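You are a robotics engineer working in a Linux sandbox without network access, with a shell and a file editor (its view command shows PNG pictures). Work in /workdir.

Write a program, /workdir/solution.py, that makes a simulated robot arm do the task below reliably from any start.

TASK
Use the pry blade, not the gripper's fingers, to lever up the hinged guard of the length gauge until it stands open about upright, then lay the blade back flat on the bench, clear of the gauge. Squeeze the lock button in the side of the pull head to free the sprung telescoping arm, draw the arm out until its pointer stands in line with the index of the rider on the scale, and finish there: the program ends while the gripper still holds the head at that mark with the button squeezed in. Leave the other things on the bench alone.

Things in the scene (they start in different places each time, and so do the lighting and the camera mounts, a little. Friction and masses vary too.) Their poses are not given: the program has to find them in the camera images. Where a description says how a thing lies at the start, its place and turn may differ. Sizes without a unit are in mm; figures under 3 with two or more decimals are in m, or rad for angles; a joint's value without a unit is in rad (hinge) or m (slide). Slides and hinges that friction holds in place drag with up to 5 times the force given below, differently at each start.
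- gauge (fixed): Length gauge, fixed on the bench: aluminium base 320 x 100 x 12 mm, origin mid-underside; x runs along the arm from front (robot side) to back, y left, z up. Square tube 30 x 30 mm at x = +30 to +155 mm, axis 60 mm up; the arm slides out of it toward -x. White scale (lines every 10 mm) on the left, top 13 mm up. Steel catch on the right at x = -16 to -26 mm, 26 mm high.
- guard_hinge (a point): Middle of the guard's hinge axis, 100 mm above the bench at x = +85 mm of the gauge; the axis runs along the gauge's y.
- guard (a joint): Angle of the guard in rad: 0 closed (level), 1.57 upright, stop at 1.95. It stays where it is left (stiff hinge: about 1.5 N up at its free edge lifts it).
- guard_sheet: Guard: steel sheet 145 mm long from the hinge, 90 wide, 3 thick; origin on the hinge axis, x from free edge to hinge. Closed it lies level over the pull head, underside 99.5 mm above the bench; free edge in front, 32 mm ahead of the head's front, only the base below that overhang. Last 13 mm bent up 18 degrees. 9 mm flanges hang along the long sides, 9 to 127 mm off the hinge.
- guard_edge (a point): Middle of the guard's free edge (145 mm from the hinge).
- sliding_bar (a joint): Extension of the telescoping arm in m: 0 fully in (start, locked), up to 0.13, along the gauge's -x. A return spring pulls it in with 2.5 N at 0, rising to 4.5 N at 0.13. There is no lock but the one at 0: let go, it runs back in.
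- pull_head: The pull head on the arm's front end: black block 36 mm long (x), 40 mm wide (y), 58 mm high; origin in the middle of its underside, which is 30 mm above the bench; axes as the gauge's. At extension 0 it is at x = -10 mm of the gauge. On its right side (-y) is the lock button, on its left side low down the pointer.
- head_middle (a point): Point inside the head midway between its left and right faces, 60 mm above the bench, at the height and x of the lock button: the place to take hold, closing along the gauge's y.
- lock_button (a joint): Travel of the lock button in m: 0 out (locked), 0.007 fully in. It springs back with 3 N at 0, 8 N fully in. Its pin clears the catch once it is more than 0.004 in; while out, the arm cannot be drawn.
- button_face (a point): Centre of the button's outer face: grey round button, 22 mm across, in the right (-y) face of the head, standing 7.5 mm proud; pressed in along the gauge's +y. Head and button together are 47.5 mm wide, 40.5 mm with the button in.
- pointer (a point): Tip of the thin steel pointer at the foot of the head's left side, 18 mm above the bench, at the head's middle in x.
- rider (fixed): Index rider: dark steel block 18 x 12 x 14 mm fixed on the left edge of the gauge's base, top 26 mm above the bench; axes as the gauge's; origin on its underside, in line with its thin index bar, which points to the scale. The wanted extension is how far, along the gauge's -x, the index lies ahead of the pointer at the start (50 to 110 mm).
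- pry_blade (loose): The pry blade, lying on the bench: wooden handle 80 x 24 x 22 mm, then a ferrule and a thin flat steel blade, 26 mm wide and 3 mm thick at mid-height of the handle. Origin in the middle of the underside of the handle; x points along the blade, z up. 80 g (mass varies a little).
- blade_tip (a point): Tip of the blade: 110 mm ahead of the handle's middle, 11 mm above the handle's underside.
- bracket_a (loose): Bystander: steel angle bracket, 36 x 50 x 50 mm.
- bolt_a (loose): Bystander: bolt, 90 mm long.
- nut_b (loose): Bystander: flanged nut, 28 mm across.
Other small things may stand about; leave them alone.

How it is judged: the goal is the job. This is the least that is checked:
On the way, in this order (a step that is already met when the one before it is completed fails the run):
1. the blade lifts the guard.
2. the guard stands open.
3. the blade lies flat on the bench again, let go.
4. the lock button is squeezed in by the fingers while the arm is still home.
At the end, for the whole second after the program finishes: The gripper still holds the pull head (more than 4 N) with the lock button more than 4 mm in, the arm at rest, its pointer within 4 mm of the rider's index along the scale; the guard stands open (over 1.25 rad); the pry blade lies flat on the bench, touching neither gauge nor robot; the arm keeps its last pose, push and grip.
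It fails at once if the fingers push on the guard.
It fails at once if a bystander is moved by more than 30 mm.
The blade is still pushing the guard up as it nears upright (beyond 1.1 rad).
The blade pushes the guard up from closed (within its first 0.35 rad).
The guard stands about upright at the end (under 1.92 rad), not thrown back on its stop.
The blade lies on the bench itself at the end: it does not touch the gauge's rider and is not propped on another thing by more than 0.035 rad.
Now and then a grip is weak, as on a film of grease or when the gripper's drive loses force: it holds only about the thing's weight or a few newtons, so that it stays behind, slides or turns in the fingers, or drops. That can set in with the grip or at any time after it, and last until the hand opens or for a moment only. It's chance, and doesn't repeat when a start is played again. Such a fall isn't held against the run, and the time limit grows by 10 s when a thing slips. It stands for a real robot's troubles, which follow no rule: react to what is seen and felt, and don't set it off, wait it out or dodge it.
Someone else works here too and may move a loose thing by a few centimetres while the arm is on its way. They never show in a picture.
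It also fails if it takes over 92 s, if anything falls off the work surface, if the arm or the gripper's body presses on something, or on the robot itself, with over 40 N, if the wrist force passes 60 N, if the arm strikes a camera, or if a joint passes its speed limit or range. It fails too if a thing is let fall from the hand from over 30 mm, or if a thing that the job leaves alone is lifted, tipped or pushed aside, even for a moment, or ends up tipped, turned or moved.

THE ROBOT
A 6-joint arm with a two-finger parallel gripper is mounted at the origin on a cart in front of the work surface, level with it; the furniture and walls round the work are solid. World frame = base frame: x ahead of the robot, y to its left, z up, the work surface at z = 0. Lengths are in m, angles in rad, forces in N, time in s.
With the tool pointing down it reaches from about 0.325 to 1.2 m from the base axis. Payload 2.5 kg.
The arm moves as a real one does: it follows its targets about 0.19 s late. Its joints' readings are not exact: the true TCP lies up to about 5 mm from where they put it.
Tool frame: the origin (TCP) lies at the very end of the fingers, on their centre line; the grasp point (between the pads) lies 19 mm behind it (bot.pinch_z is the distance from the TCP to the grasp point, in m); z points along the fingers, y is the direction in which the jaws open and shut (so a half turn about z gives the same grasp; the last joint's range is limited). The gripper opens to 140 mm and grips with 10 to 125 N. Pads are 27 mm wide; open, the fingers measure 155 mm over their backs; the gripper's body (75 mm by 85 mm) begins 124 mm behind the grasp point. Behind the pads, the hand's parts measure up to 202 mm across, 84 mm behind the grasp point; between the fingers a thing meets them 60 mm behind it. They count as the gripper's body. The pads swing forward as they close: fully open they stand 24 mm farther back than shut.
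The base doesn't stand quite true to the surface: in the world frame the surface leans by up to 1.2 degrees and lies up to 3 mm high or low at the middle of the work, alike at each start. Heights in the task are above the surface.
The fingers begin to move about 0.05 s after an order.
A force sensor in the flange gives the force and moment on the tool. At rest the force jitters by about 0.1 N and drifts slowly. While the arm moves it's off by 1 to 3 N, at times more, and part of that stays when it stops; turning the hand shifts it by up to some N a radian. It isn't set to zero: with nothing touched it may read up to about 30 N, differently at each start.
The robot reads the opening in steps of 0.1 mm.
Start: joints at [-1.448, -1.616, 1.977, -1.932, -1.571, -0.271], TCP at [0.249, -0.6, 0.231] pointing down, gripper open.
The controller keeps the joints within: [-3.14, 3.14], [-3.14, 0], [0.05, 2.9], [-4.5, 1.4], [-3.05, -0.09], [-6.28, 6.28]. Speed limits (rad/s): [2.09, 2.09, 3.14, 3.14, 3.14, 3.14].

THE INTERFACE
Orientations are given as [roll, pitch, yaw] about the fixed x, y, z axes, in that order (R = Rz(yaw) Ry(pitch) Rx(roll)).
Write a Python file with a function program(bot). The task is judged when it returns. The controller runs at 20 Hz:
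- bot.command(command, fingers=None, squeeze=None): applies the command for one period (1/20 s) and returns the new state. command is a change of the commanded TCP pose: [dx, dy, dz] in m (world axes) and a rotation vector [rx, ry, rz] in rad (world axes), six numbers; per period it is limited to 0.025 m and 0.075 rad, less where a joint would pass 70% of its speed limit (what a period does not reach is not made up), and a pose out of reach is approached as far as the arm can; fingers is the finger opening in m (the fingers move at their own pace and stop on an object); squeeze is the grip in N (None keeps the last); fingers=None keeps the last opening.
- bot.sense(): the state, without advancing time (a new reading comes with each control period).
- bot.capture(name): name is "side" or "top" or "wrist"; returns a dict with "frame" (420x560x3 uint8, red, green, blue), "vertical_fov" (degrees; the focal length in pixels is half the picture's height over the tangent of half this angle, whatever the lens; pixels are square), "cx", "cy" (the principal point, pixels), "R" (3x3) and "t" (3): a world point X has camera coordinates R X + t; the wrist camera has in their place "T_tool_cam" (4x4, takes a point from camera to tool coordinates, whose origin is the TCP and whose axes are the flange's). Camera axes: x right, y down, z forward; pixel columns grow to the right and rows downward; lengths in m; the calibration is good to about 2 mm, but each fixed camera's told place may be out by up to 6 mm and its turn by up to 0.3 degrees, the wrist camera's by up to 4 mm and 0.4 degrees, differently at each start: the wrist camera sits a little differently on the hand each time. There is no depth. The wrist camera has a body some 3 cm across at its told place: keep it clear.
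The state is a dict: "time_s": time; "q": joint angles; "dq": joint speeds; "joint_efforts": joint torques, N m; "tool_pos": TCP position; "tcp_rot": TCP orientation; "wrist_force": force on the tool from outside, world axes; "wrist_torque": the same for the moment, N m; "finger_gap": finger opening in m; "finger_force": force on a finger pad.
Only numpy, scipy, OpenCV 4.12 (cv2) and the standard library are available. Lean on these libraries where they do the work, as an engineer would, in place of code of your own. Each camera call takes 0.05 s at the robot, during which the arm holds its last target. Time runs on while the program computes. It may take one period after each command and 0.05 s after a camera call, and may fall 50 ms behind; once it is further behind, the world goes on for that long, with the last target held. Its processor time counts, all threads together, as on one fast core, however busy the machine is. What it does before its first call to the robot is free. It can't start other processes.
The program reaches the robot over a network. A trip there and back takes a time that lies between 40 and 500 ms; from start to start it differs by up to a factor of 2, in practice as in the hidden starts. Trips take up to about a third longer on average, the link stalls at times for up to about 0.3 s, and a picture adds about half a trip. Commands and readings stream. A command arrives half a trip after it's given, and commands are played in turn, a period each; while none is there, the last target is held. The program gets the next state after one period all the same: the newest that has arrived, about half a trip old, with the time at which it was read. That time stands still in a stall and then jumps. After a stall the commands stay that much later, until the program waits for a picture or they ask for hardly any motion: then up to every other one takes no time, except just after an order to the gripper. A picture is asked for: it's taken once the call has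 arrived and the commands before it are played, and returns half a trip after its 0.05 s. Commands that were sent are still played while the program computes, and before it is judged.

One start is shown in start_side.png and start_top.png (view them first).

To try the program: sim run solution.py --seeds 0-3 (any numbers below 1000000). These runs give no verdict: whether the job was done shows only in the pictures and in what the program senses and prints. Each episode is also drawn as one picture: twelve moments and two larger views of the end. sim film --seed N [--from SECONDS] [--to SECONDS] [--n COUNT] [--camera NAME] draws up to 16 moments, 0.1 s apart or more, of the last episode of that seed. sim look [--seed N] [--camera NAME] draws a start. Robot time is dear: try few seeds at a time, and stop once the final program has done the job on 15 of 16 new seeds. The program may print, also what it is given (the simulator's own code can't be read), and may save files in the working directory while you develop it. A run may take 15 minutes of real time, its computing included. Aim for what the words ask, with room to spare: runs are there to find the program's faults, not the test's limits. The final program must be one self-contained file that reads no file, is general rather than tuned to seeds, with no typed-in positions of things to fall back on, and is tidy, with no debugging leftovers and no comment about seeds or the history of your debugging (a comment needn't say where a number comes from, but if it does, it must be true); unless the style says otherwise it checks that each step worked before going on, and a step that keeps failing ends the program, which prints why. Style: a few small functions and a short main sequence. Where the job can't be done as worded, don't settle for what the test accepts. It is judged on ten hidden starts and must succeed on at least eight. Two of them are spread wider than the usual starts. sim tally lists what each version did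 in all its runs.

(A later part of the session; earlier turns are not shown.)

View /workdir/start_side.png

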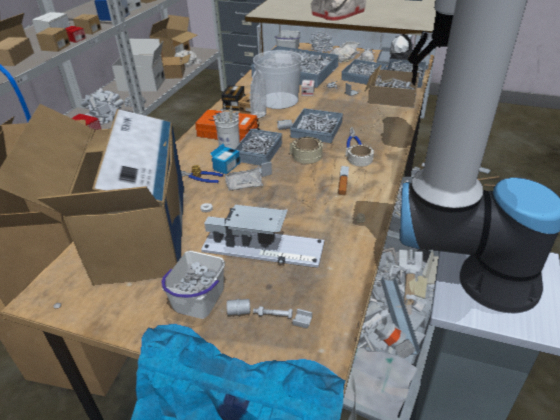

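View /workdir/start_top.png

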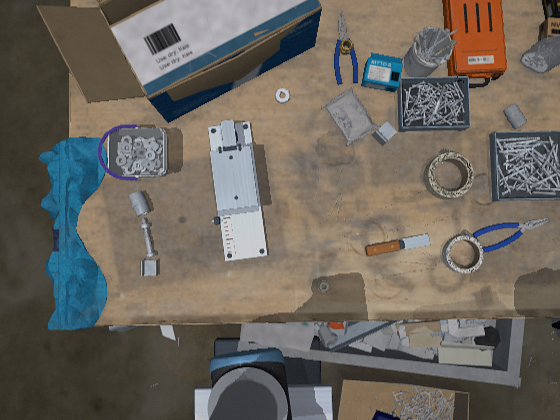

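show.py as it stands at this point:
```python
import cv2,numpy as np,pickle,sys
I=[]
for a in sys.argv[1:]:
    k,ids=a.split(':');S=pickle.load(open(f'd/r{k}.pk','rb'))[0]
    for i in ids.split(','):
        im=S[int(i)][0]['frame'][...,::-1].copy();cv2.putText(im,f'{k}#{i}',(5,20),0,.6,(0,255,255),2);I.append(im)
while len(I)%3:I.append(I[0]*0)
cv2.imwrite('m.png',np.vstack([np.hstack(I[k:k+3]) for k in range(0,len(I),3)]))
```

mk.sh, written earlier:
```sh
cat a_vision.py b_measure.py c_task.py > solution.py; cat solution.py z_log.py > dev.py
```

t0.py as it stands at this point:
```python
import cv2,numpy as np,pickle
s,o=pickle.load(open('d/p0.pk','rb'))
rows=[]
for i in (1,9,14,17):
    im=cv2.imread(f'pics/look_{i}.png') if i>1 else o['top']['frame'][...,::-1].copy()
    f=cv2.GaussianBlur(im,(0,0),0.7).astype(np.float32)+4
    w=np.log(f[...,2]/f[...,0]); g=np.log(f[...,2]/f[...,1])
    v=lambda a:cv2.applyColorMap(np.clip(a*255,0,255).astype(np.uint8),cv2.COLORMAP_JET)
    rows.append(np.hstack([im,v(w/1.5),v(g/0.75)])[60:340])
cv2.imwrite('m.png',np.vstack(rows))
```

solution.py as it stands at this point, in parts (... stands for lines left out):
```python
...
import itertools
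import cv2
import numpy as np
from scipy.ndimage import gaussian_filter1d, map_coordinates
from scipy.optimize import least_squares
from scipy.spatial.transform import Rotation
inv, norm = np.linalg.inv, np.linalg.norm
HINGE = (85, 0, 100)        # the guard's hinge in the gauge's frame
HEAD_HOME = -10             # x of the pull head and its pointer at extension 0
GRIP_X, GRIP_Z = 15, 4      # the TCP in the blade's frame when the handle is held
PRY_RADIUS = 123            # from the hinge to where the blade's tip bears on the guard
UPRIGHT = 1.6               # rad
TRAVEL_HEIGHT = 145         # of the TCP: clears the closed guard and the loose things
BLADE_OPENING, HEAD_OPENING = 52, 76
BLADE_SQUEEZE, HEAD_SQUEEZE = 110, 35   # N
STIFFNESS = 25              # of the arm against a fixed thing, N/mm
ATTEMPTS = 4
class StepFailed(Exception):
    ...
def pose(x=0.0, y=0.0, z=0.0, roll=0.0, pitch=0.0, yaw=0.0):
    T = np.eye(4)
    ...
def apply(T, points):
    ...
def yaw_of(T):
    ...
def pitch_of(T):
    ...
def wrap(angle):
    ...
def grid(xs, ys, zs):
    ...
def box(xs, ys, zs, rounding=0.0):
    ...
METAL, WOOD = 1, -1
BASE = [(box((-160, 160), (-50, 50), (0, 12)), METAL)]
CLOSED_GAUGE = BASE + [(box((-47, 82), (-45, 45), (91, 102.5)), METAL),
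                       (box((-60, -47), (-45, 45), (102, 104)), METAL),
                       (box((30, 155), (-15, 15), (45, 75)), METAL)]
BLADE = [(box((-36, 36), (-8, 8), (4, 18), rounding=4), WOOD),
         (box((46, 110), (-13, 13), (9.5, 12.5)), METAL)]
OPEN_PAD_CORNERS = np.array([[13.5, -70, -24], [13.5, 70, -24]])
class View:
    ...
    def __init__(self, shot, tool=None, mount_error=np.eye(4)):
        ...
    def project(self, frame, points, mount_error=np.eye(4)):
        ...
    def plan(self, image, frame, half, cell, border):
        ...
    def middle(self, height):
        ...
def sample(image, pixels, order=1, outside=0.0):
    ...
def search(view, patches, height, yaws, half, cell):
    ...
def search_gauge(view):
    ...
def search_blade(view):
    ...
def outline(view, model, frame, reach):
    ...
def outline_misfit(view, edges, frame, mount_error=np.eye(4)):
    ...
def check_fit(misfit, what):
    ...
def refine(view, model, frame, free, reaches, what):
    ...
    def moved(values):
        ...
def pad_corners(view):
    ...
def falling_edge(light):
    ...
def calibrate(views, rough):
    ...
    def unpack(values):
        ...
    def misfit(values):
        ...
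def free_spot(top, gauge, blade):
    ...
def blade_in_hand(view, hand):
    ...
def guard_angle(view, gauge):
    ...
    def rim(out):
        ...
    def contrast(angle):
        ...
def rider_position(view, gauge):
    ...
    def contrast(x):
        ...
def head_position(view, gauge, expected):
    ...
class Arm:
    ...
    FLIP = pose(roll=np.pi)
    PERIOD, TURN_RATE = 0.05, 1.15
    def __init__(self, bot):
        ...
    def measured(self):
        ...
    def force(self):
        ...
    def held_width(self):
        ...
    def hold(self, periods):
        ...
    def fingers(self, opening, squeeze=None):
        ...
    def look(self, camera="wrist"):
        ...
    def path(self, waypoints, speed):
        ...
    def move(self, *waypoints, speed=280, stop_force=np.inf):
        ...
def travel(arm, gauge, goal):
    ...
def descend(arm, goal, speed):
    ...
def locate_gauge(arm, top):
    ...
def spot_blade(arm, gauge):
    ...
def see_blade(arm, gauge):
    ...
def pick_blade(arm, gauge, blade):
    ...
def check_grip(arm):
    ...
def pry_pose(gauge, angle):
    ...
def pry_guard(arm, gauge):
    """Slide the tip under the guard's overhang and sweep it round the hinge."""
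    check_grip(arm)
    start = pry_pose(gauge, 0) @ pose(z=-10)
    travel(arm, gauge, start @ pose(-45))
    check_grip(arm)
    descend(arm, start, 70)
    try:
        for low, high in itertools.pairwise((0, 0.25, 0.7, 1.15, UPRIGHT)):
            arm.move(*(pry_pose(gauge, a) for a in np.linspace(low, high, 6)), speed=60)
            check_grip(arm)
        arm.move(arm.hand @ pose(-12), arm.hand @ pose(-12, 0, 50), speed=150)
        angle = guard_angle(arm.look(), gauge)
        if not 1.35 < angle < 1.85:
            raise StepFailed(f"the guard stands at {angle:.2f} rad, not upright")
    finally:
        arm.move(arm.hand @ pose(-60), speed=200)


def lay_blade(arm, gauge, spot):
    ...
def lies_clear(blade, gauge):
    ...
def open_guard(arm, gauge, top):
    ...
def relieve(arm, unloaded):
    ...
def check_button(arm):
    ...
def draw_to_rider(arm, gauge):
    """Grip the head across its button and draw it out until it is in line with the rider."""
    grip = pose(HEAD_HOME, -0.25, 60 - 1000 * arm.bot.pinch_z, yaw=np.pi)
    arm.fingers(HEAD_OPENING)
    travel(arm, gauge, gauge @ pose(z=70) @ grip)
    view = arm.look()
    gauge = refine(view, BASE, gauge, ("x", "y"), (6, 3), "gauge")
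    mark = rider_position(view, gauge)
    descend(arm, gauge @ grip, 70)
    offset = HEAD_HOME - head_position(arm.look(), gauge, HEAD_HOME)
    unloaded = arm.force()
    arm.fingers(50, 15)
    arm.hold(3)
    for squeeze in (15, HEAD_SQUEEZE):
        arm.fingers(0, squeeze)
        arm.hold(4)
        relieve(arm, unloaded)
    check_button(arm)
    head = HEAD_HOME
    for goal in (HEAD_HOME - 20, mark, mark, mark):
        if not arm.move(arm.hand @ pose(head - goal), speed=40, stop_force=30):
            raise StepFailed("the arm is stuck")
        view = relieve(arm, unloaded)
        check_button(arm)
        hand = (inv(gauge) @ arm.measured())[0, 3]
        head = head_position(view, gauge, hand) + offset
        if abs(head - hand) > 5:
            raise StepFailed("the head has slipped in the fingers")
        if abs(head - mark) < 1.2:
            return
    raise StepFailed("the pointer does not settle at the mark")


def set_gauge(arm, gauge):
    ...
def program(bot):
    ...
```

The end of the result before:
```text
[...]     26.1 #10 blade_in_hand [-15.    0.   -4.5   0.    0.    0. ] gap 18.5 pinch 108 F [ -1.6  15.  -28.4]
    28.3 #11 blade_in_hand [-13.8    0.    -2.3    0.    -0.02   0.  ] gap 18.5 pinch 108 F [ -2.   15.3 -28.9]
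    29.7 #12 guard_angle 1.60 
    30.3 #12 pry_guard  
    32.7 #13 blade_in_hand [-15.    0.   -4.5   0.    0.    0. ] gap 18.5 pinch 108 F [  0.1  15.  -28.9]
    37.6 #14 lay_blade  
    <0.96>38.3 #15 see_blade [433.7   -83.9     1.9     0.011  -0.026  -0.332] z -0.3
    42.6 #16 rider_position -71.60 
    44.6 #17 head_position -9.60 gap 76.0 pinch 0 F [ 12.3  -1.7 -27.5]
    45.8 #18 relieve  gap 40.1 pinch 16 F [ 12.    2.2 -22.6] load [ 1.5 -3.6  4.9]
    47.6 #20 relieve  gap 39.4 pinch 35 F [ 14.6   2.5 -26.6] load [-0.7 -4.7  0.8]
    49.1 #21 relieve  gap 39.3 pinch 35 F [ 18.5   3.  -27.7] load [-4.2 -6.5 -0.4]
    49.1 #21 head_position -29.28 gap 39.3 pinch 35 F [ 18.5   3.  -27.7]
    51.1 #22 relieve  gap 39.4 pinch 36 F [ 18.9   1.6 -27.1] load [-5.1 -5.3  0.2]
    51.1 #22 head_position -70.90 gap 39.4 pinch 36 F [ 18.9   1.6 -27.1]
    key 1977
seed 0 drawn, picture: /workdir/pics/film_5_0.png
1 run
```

```bash
cd /workdir; python3 show.py 1977:7,8,10,12,15,16,17,20,22
```

View /workdir/m.png

View /workdir/pics/film_5_0.png

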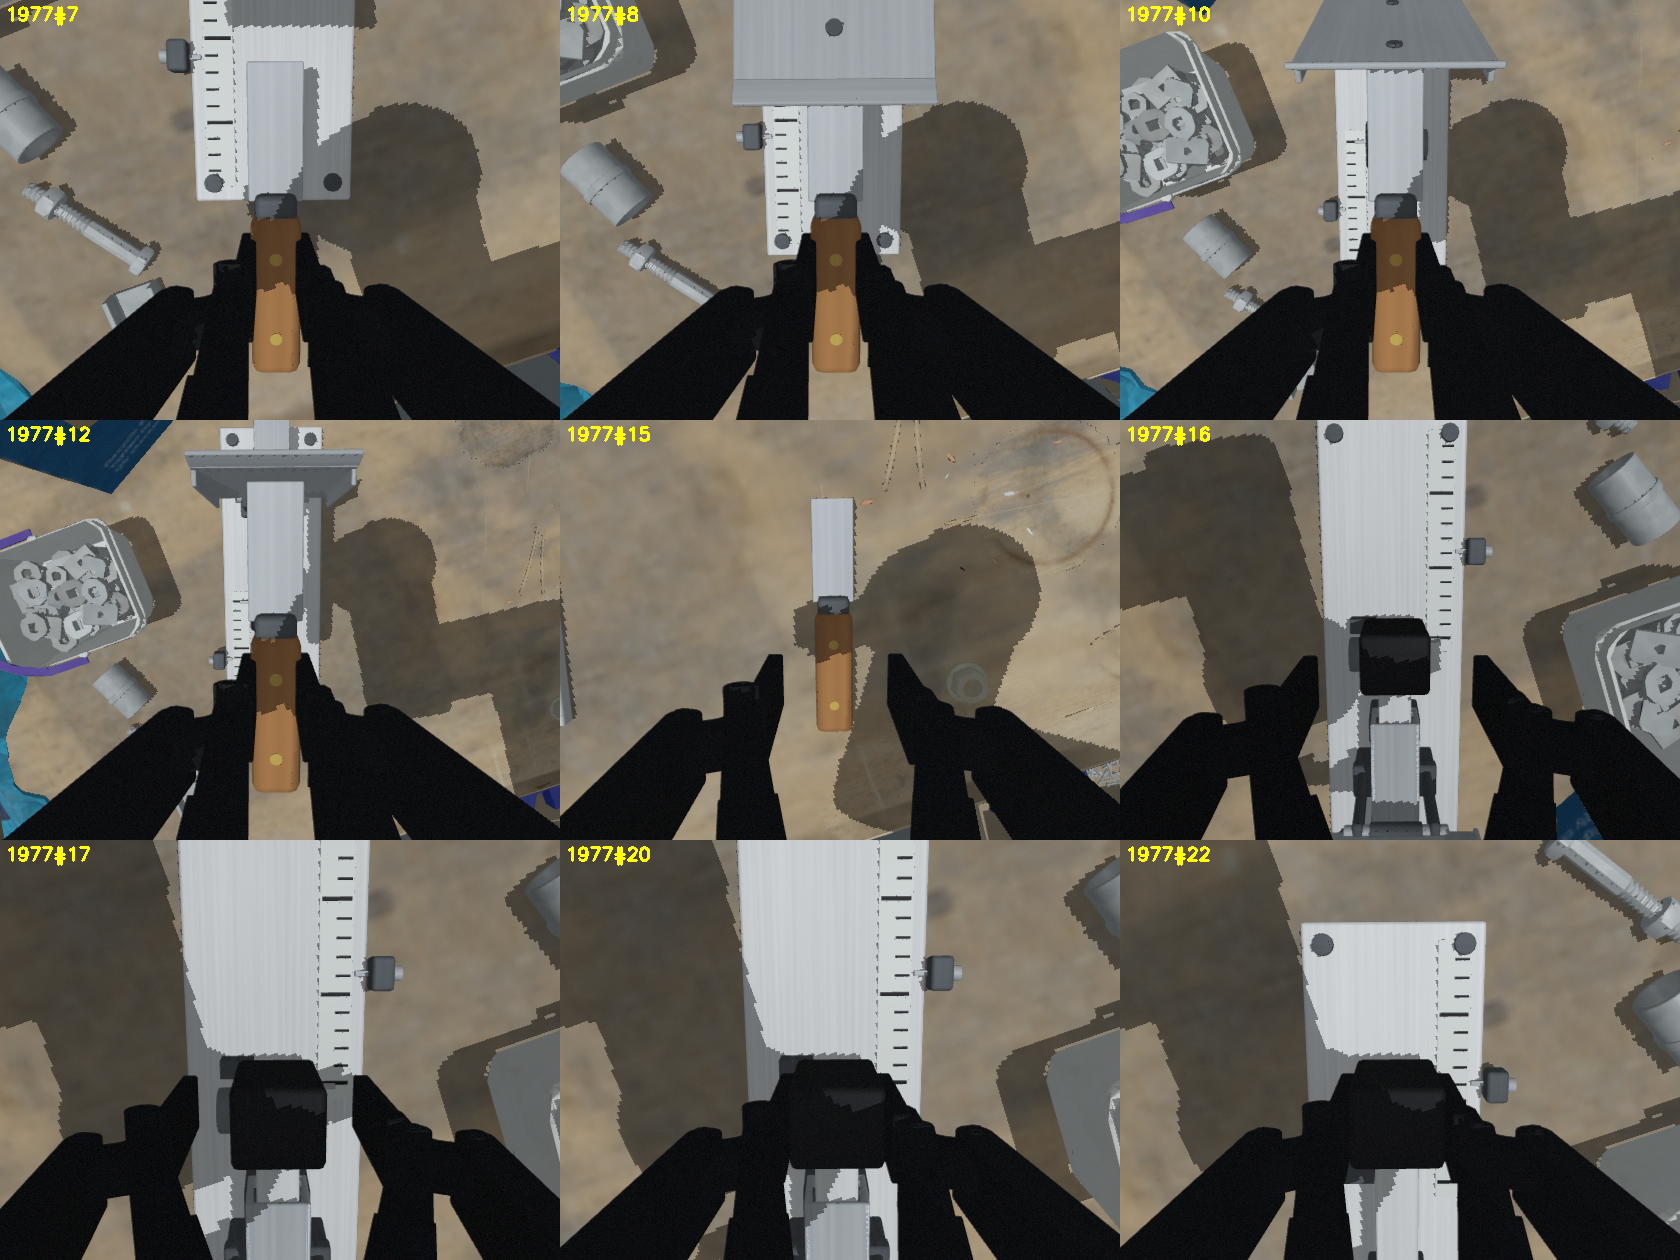

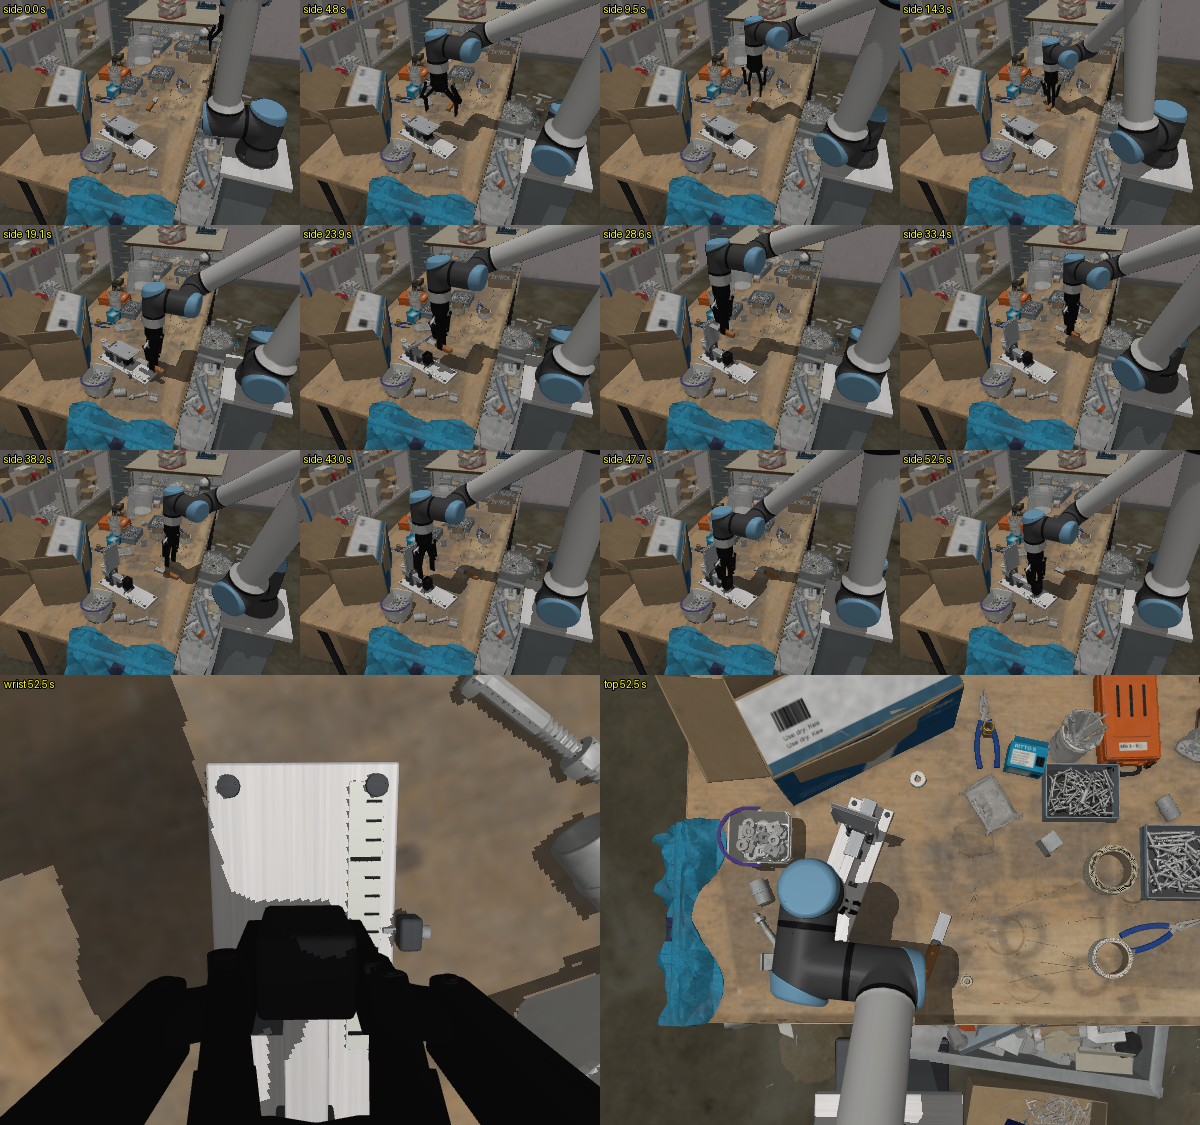

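```bash
cd /workdir; python3 - <<'E'
s=open('c_task.py').read()
s=s.replace('gauge, ("x", "y"), (6, 3)','gauge, ("y",), (6, 3)')
s=s.replace("    offset = HEAD_HOME - head_position(arm.look(), gauge, HEAD_HOME)\n","    head = head_position(arm.look(), gauge, HEAD_HOME)\n").replace("    head = HEAD_HOME\n","").replace(" + offset","")
s=s.replace("6)), speed=60)","6)), speed=80)")
open('c_task.py','w').write(s)
s=open('b_measure.py').read()
s=s.replace("xs - 18,","xs - 17.6,")
open('b_measure.py','w').write(s)
E
sh mk.sh; cat > t2.py <<'E'
import pickle
exec(open('solution.py').read().replace("    own = top","    global BARE;BARE=bare\n    own = top"))
s,o=pickle.load(open('d/p0.pk','rb'));I=[]
for i in [2,3,4,5,6,9,10,11,13,14,17,20]:
    im=cv2.imread(f'pics/look_{i}.png');v=View(dict(o['top'],frame=im[...,::-1]))
    a,G=search_gauge(v);b,B=search_blade(v);S=free_spot(v,G,B)
    im[BARE==0]=im[BARE==0]//2+np.uint8([0,0,120]);p=v.project(S,[[-40,0,0],[110,0,0]]).astype(int);cv2.arrowedLine(im,tuple(p[0]),tuple(p[1]),(0,255,0),2);I.append(im[60:340])
cv2.imwrite('m.png',np.vstack([np.hstack(I[k:k+3]) for k in range(0,len(I),3)]))
E
python3 t2.py; sim run dev.py --seeds 1-4
```

View /workdir/m.png

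```text
seed 1: ran (53.83 s, 2.16 s of it while the program computed)
  peaks (forces smoothed over 0.04 s; joint_speed as a share of its limit): {'wrist_N': 15.08, 'joint_speed': 0.44}
  printed:
    7.0 #3 calibrate [562.3   -64.6     5.5     0.01   -0.026  -0.343] [-4.6    0.9    0.2   -0.004  0.001 -0.01 ] 
    <0.93>7.2 #3 free_spot [ 412.    -310.6      1.3      0.01    -0.026   -0.343] 
    <0.93>10.4 #4 see_blade [ 554.5   -278.8      4.6      0.015    0.023   -2.577] z -0.6
    <0.93>12.1 #5 see_blade [ 554.4   -278.7      4.3      0.015    0.023   -2.576] z -0.9
    15.2 #6 blade_in_hand [-15.   0.  -4.   0.   0.   0.] gap 18.5 pinch 108 F [ -6.5 -14.8  -8.8]
    19.1 #7 blade_in_hand [-15.   0.  -4.   0.   0.   0.] gap 18.5 pinch 108 F [  5.8 -11.3  -7.4]
    21.8 #8 blade_in_hand [-15.   0.  -4.   0.   0.   0.] gap 18.4 pinch 108 F [  5.4 -10.  -10.6]
    23.8 #9 blade_in_hand [-15.   0.  -4.   0.   0.   0.] gap 18.4 pinch 108 F [  4.2  -9.9 -10.6]
    25.8 #10 blade_in_hand [-15.   0.  -4.   0.   0.   0.] gap 18.4 pinch 108 F [ 2.9 -9.6 -9.5]
    27.7 #11 blade_in_hand [-15.   0.  -4.   0.   0.   0.] gap 18.4 pinch 108 F [ 2.3 -9.6 -9. ]
    29.1 #12 guard_angle 1.60 
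    29.8 #12 pry_guard  
    32.3 #13 blade_in_hand [-15.   0.  -4.   0.   0.   0.] gap 18.4 pinch 108 F [ 5.1 -9.7 -7.9]
    37.0 #14 lay_blade  
    <0.95>37.7 #15 see_blade [ 411.5   -310.2      1.8      0.01    -0.026   -0.341] z 0.6
    42.0 #16 rider_position -105.20 
    44.0 #17 head_position -10.10 gap 76.0 pinch 0 F [-8.7 -9.6 -6.4]
    46.2 #19 relieve  gap 40.1 pinch 15 F [-5.4 -8.  -7.9] load [-2.5 -2.6 -1.6]
    47.1 #20 relieve  gap 39.3 pinch 37 F [-6.7 -4.8 -4. ] load [-0.3 -5.2  2.4]
    48.5 #21 relieve  gap 39.3 pinch 37 F [-3.1 -5.7 -5.6] load [-4.  -5.6  0.7]
    48.5 #21 head_position -29.75 gap 39.3 pinch 37 F [-3.1 -5.7 -5.6]
    52.5 #23 relieve  gap 39.3 pinch 37 F [-2.7 -7.5 -5. ] load [-5.  -4.   1.3]
    52.5 #23 head_position -104.94 gap 39.3 pinch 37 F [-2.7 -7.5 -5. ]
    key 35139
seed 2: ran (49.91 s, 2.14 s of it while the program computed)
  peaks (forces smoothed over 0.04 s; joint_speed as a share of its limit): {'wrist_N': 19.46, 'joint_speed': 0.47}; upsets: ['pry_blade was moved 19 mm at 2.7 s']
  printed:
    7.0 #3 calibrate [560.5   -14.9     5.4    -0.004  -0.028   0.248] [-1.7    2.6    1.2   -0.002  0.003 -0.004] 
    <0.94>7.1 #3 free_spot [ 514.5   -301.7      3.4     -0.004   -0.028    0.248] 
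    <0.94>9.4 #4 see_blade [ 555.9   -267.1      4.5     -0.003   -0.028    0.181] z -0.1
    <0.94>10.9 #5 see_blade [ 556.2   -267.       3.9     -0.003   -0.028    0.181] z -0.7
    14.0 #6 blade_in_hand [-15.    0.   -4.5   0.    0.    0. ] gap 18.5 pinch 108 F [ -1.   -3.4 -25.2]
    16.8 #7 blade_in_hand [-15.2    0.    -4.2    0.     0.02   0.  ] gap 18.5 pinch 108 F [ -1.1  -3.2 -24.2]
    19.6 #8 blade_in_hand [-15.2    0.    -4.2    0.     0.02   0.  ] gap 18.5 pinch 108 F [ -1.9  -2.8 -28.9]
    21.6 #9 blade_in_hand [-15.2    0.    -3.7    0.     0.02   0.  ] gap 18.5 pinch 108 F [ -3.   -3.  -27.8]
    23.5 #10 blade_in_hand [-15.2    0.    -4.2    0.     0.02   0.  ] gap 18.5 pinch 108 F [ -4.9  -4.  -25.4]
    25.5 #11 blade_in_hand [-15.2    0.    -4.2    0.     0.02   0.  ] gap 18.5 pinch 108 F [ -4.1  -4.2 -25.2]
    26.8 #12 guard_angle 1.60 
    27.4 #12 pry_guard  
    29.8 #13 blade_in_hand [-15.    0.   -4.5   0.    0.    0. ] gap 18.5 pinch 108 F [ -2.2  -2.8 -23.7]
    34.7 #14 lay_blade  
    <0.93>35.4 #15 see_blade [ 514.    -301.6      4.      -0.004   -0.028    0.247] z 0.6
    39.7 #16 rider_position -82.20 
    41.7 #17 head_position -10.30 gap 76.0 pinch 0 F [ -4.2  -6.7 -23.6]
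    43.8 #19 relieve  gap 40.0 pinch 15 F [ -1.   -8.  -27.5] load [-2.7  2.  -4. ]
    44.8 #20 relieve  gap 39.3 pinch 38 F [ -1.8  -5.4 -24.5] load [-2.6 -0.7 -1. ]
    46.2 #21 relieve  gap 39.3 pinch 38 F [ -0.4  -6.  -25.7] load [-3.8  0.2 -2.2]
    46.2 #21 head_position -29.91 gap 39.3 pinch 38 F [ -0.4  -6.  -25.7]
    48.5 #22 relieve  gap 39.3 pinch 39 F [  0.   -4.6 -22.7] load [-4.6 -1.1  0.7]
    48.5 #22 head_position -82.02 gap 39.3 pinch 39 F [  0.   -4.6 -22.7]
    key 40326
seed 3: ran (52.04 s, 2.24 s of it while the program computed)
  peaks (forces smoothed over 0.04 s; joint_speed as a share of its limit): {'wrist_N': 17.79, 'joint_speed': 0.47}; upsets: ['pry_blade was moved 25 mm at 2.1 s']
  printed:
    7.3 #3 calibrate [571.7    -8.9     6.2    -0.001  -0.029   0.061] [-1.5   -0.5   -1.2   -0.005 -0.002 -0.009] 
    <0.97>7.5 #3 free_spot [ 419.    -294.6      1.6      0.019   -0.021   -0.725] 
    <0.96>10.0 #4 see_blade [ 471.7   -225.1      2.9      0.027   -0.008   -1.262] z -0.3
    <0.95>11.7 #5 see_blade [ 471.8   -224.9      2.5      0.027   -0.008   -1.26 ] z -0.7
    14.8 #6 blade_in_hand [-15.   0.  -4.   0.   0.   0.] gap 18.4 pinch 108 F [ 7.6 -0.3 -1.1]
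    17.9 #7 blade_in_hand [-15.7    0.    -5.2    0.     0.02   0.  ] gap 18.4 pinch 108 F [5.8 0.1 0.1]
    20.7 #8 blade_in_hand [-15.   0.  -4.   0.   0.   0.] gap 18.4 pinch 108 F [ 4.4 -0.  -3.1]
    22.7 #9 blade_in_hand [-15.   0.  -4.   0.   0.   0.] gap 18.4 pinch 108 F [ 4.6  0.1 -2. ]
    24.7 #10 blade_in_hand [-15.   0.  -4.   0.   0.   0.] gap 18.4 pinch 108 F [ 3.2  0.4 -1.7]
    26.8 #11 blade_in_hand [-15.   0.  -4.   0.   0.   0.] gap 18.4 pinch 108 F [ 3.4  0.4 -0.6]
    28.2 #12 guard_angle 1.60 
    28.8 #12 pry_guard  
    31.4 #13 blade_in_hand [-15.   0.  -4.   0.   0.   0.] gap 18.4 pinch 108 F [ 7.3  0.9 -0. ]
    36.3 #14 lay_blade  
    <0.96>37.1 #15 see_blade [ 418.9   -294.6      2.1      0.019   -0.021   -0.721] z 0.4
    40.7 #16 rider_position -115.80 
    42.8 #17 head_position -10.50 gap 76.0 pinch 0 F [ 7.4 -3.1  0.8]
    45.0 #19 relieve  gap 40.0 pinch 15 F [ 9.7 -3.1 -2. ] load [-2.3  0.1 -2.9]
    46.0 #20 relieve  gap 39.3 pinch 39 F [ 8.  -0.2  1.6] load [-0.8 -2.9  0.8]
    47.5 #21 relieve  gap 39.3 pinch 38 F [11.  -1.8  0.2] load [-3.7 -1.  -0.7]
    47.5 #21 head_position -29.82 gap 39.3 pinch 38 F [11.  -1.8  0.2]
    50.6 #22 relieve  gap 39.3 pinch 39 F [12.2 -0.2  4.5] load [-5.1 -2.6  3.5]
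    50.6 #22 head_position -115.43 gap 39.3 pinch 39 F [12.2 -0.2  4.5]
    key 62142
seed 4: ran (51.74 s, 2.16 s of it while the program computed)
  peaks (forces smoothed over 0.04 s; joint_speed as a share of its limit): {'wrist_N': 14.15, 'joint_speed': 0.52}
  printed:
    7.2 #3 calibrate [560.6    51.6     6.      0.005  -0.024  -0.26 ] [-0.2   -2.2    3.    -0.002 -0.005 -0.006] 
    <0.92>7.3 #3 free_spot [ 443.8   -185.       3.3      0.024    0.005   -1.831] 
    <0.93>10.8 #4 see_blade [ 644.3   -276.2      6.5      0.01     0.022   -2.763] z -1.8
    <0.92>12.4 #5 see_blade [ 644.    -276.5      6.4      0.01     0.022   -2.761] z -1.9
    15.4 #6 blade_in_hand [-15.    0.   -4.5   0.    0.    0. ] gap 18.5 pinch 108 F [-17.5   4.6  -7.1]
    19.5 #7 blade_in_hand [-15.   0.  -4.   0.   0.   0.] gap 18.5 pinch 108 F [-15.5  -3.   -6.7]
    22.2 #8 blade_in_hand [-15.   0.  -4.   0.   0.   0.] gap 18.5 pinch 108 F [-15.1  -2.9  -9.7]
    24.1 #9 blade_in_hand [-15.   0.  -4.   0.   0.   0.] gap 18.5 pinch 108 F [-17.1  -3.6 -10.4]
    26.0 #10 blade_in_hand [-15.   0.  -4.   0.   0.   0.] gap 18.5 pinch 108 F [-18.1  -3.1  -8.5]
    27.9 #11 blade_in_hand [-15.   0.  -4.   0.   0.   0.] gap 18.5 pinch 108 F [-18.5  -3.1  -7.1]
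    29.3 #12 guard_angle 1.59 
    29.9 #12 pry_guard  
    32.5 #13 blade_in_hand [-15.   0.  -4.   0.   0.   0.] gap 18.5 pinch 108 F [-21.2   1.7  -7.9]
    37.3 #14 lay_blade  
    <0.92>38.0 #15 see_blade [ 443.8   -184.7      1.7      0.024    0.005   -1.831] z -1.6
    40.9 #16 rider_position -79.60 
    42.9 #17 head_position -9.20 gap 76.0 pinch 0 F [-13.7   5.8  -5.2]
    44.9 #19 relieve  gap 40.0 pinch 15 F [-12.3   6.5  -7. ] load [-1.1 -1.  -1.8]
    45.8 #20 relieve  gap 39.3 pinch 38 F [-13.6   8.6  -4.2] load [ 0.6 -2.8  1.1]
    47.3 #21 relieve  gap 39.3 pinch 38 F [-9.5  9.7 -6.8] load [-3.  -4.9 -1.7]
    47.3 #21 head_position -29.82 gap 39.3 pinch 38 F [-9.5  9.7 -6.8]
    50.4 #23 relieve  gap 39.3 pinch 38 F [-9.6  9.9 -4.9] load [-2.9 -5.   0.3]
    50.4 #23 head_position -79.50 gap 39.3 pinch 38 F [-9.6  9.9 -4.9]
    key 65913
seed 1 drawn, picture: /workdir/pics/film_9_1.png
seed 2 drawn, picture: /workdir/pics/film_9_2.png
seed 3 drawn, picture: /workdir/pics/film_9_3.png
seed 4 drawn, picture: /workdir/pics/film_9_4.png
4 run
```

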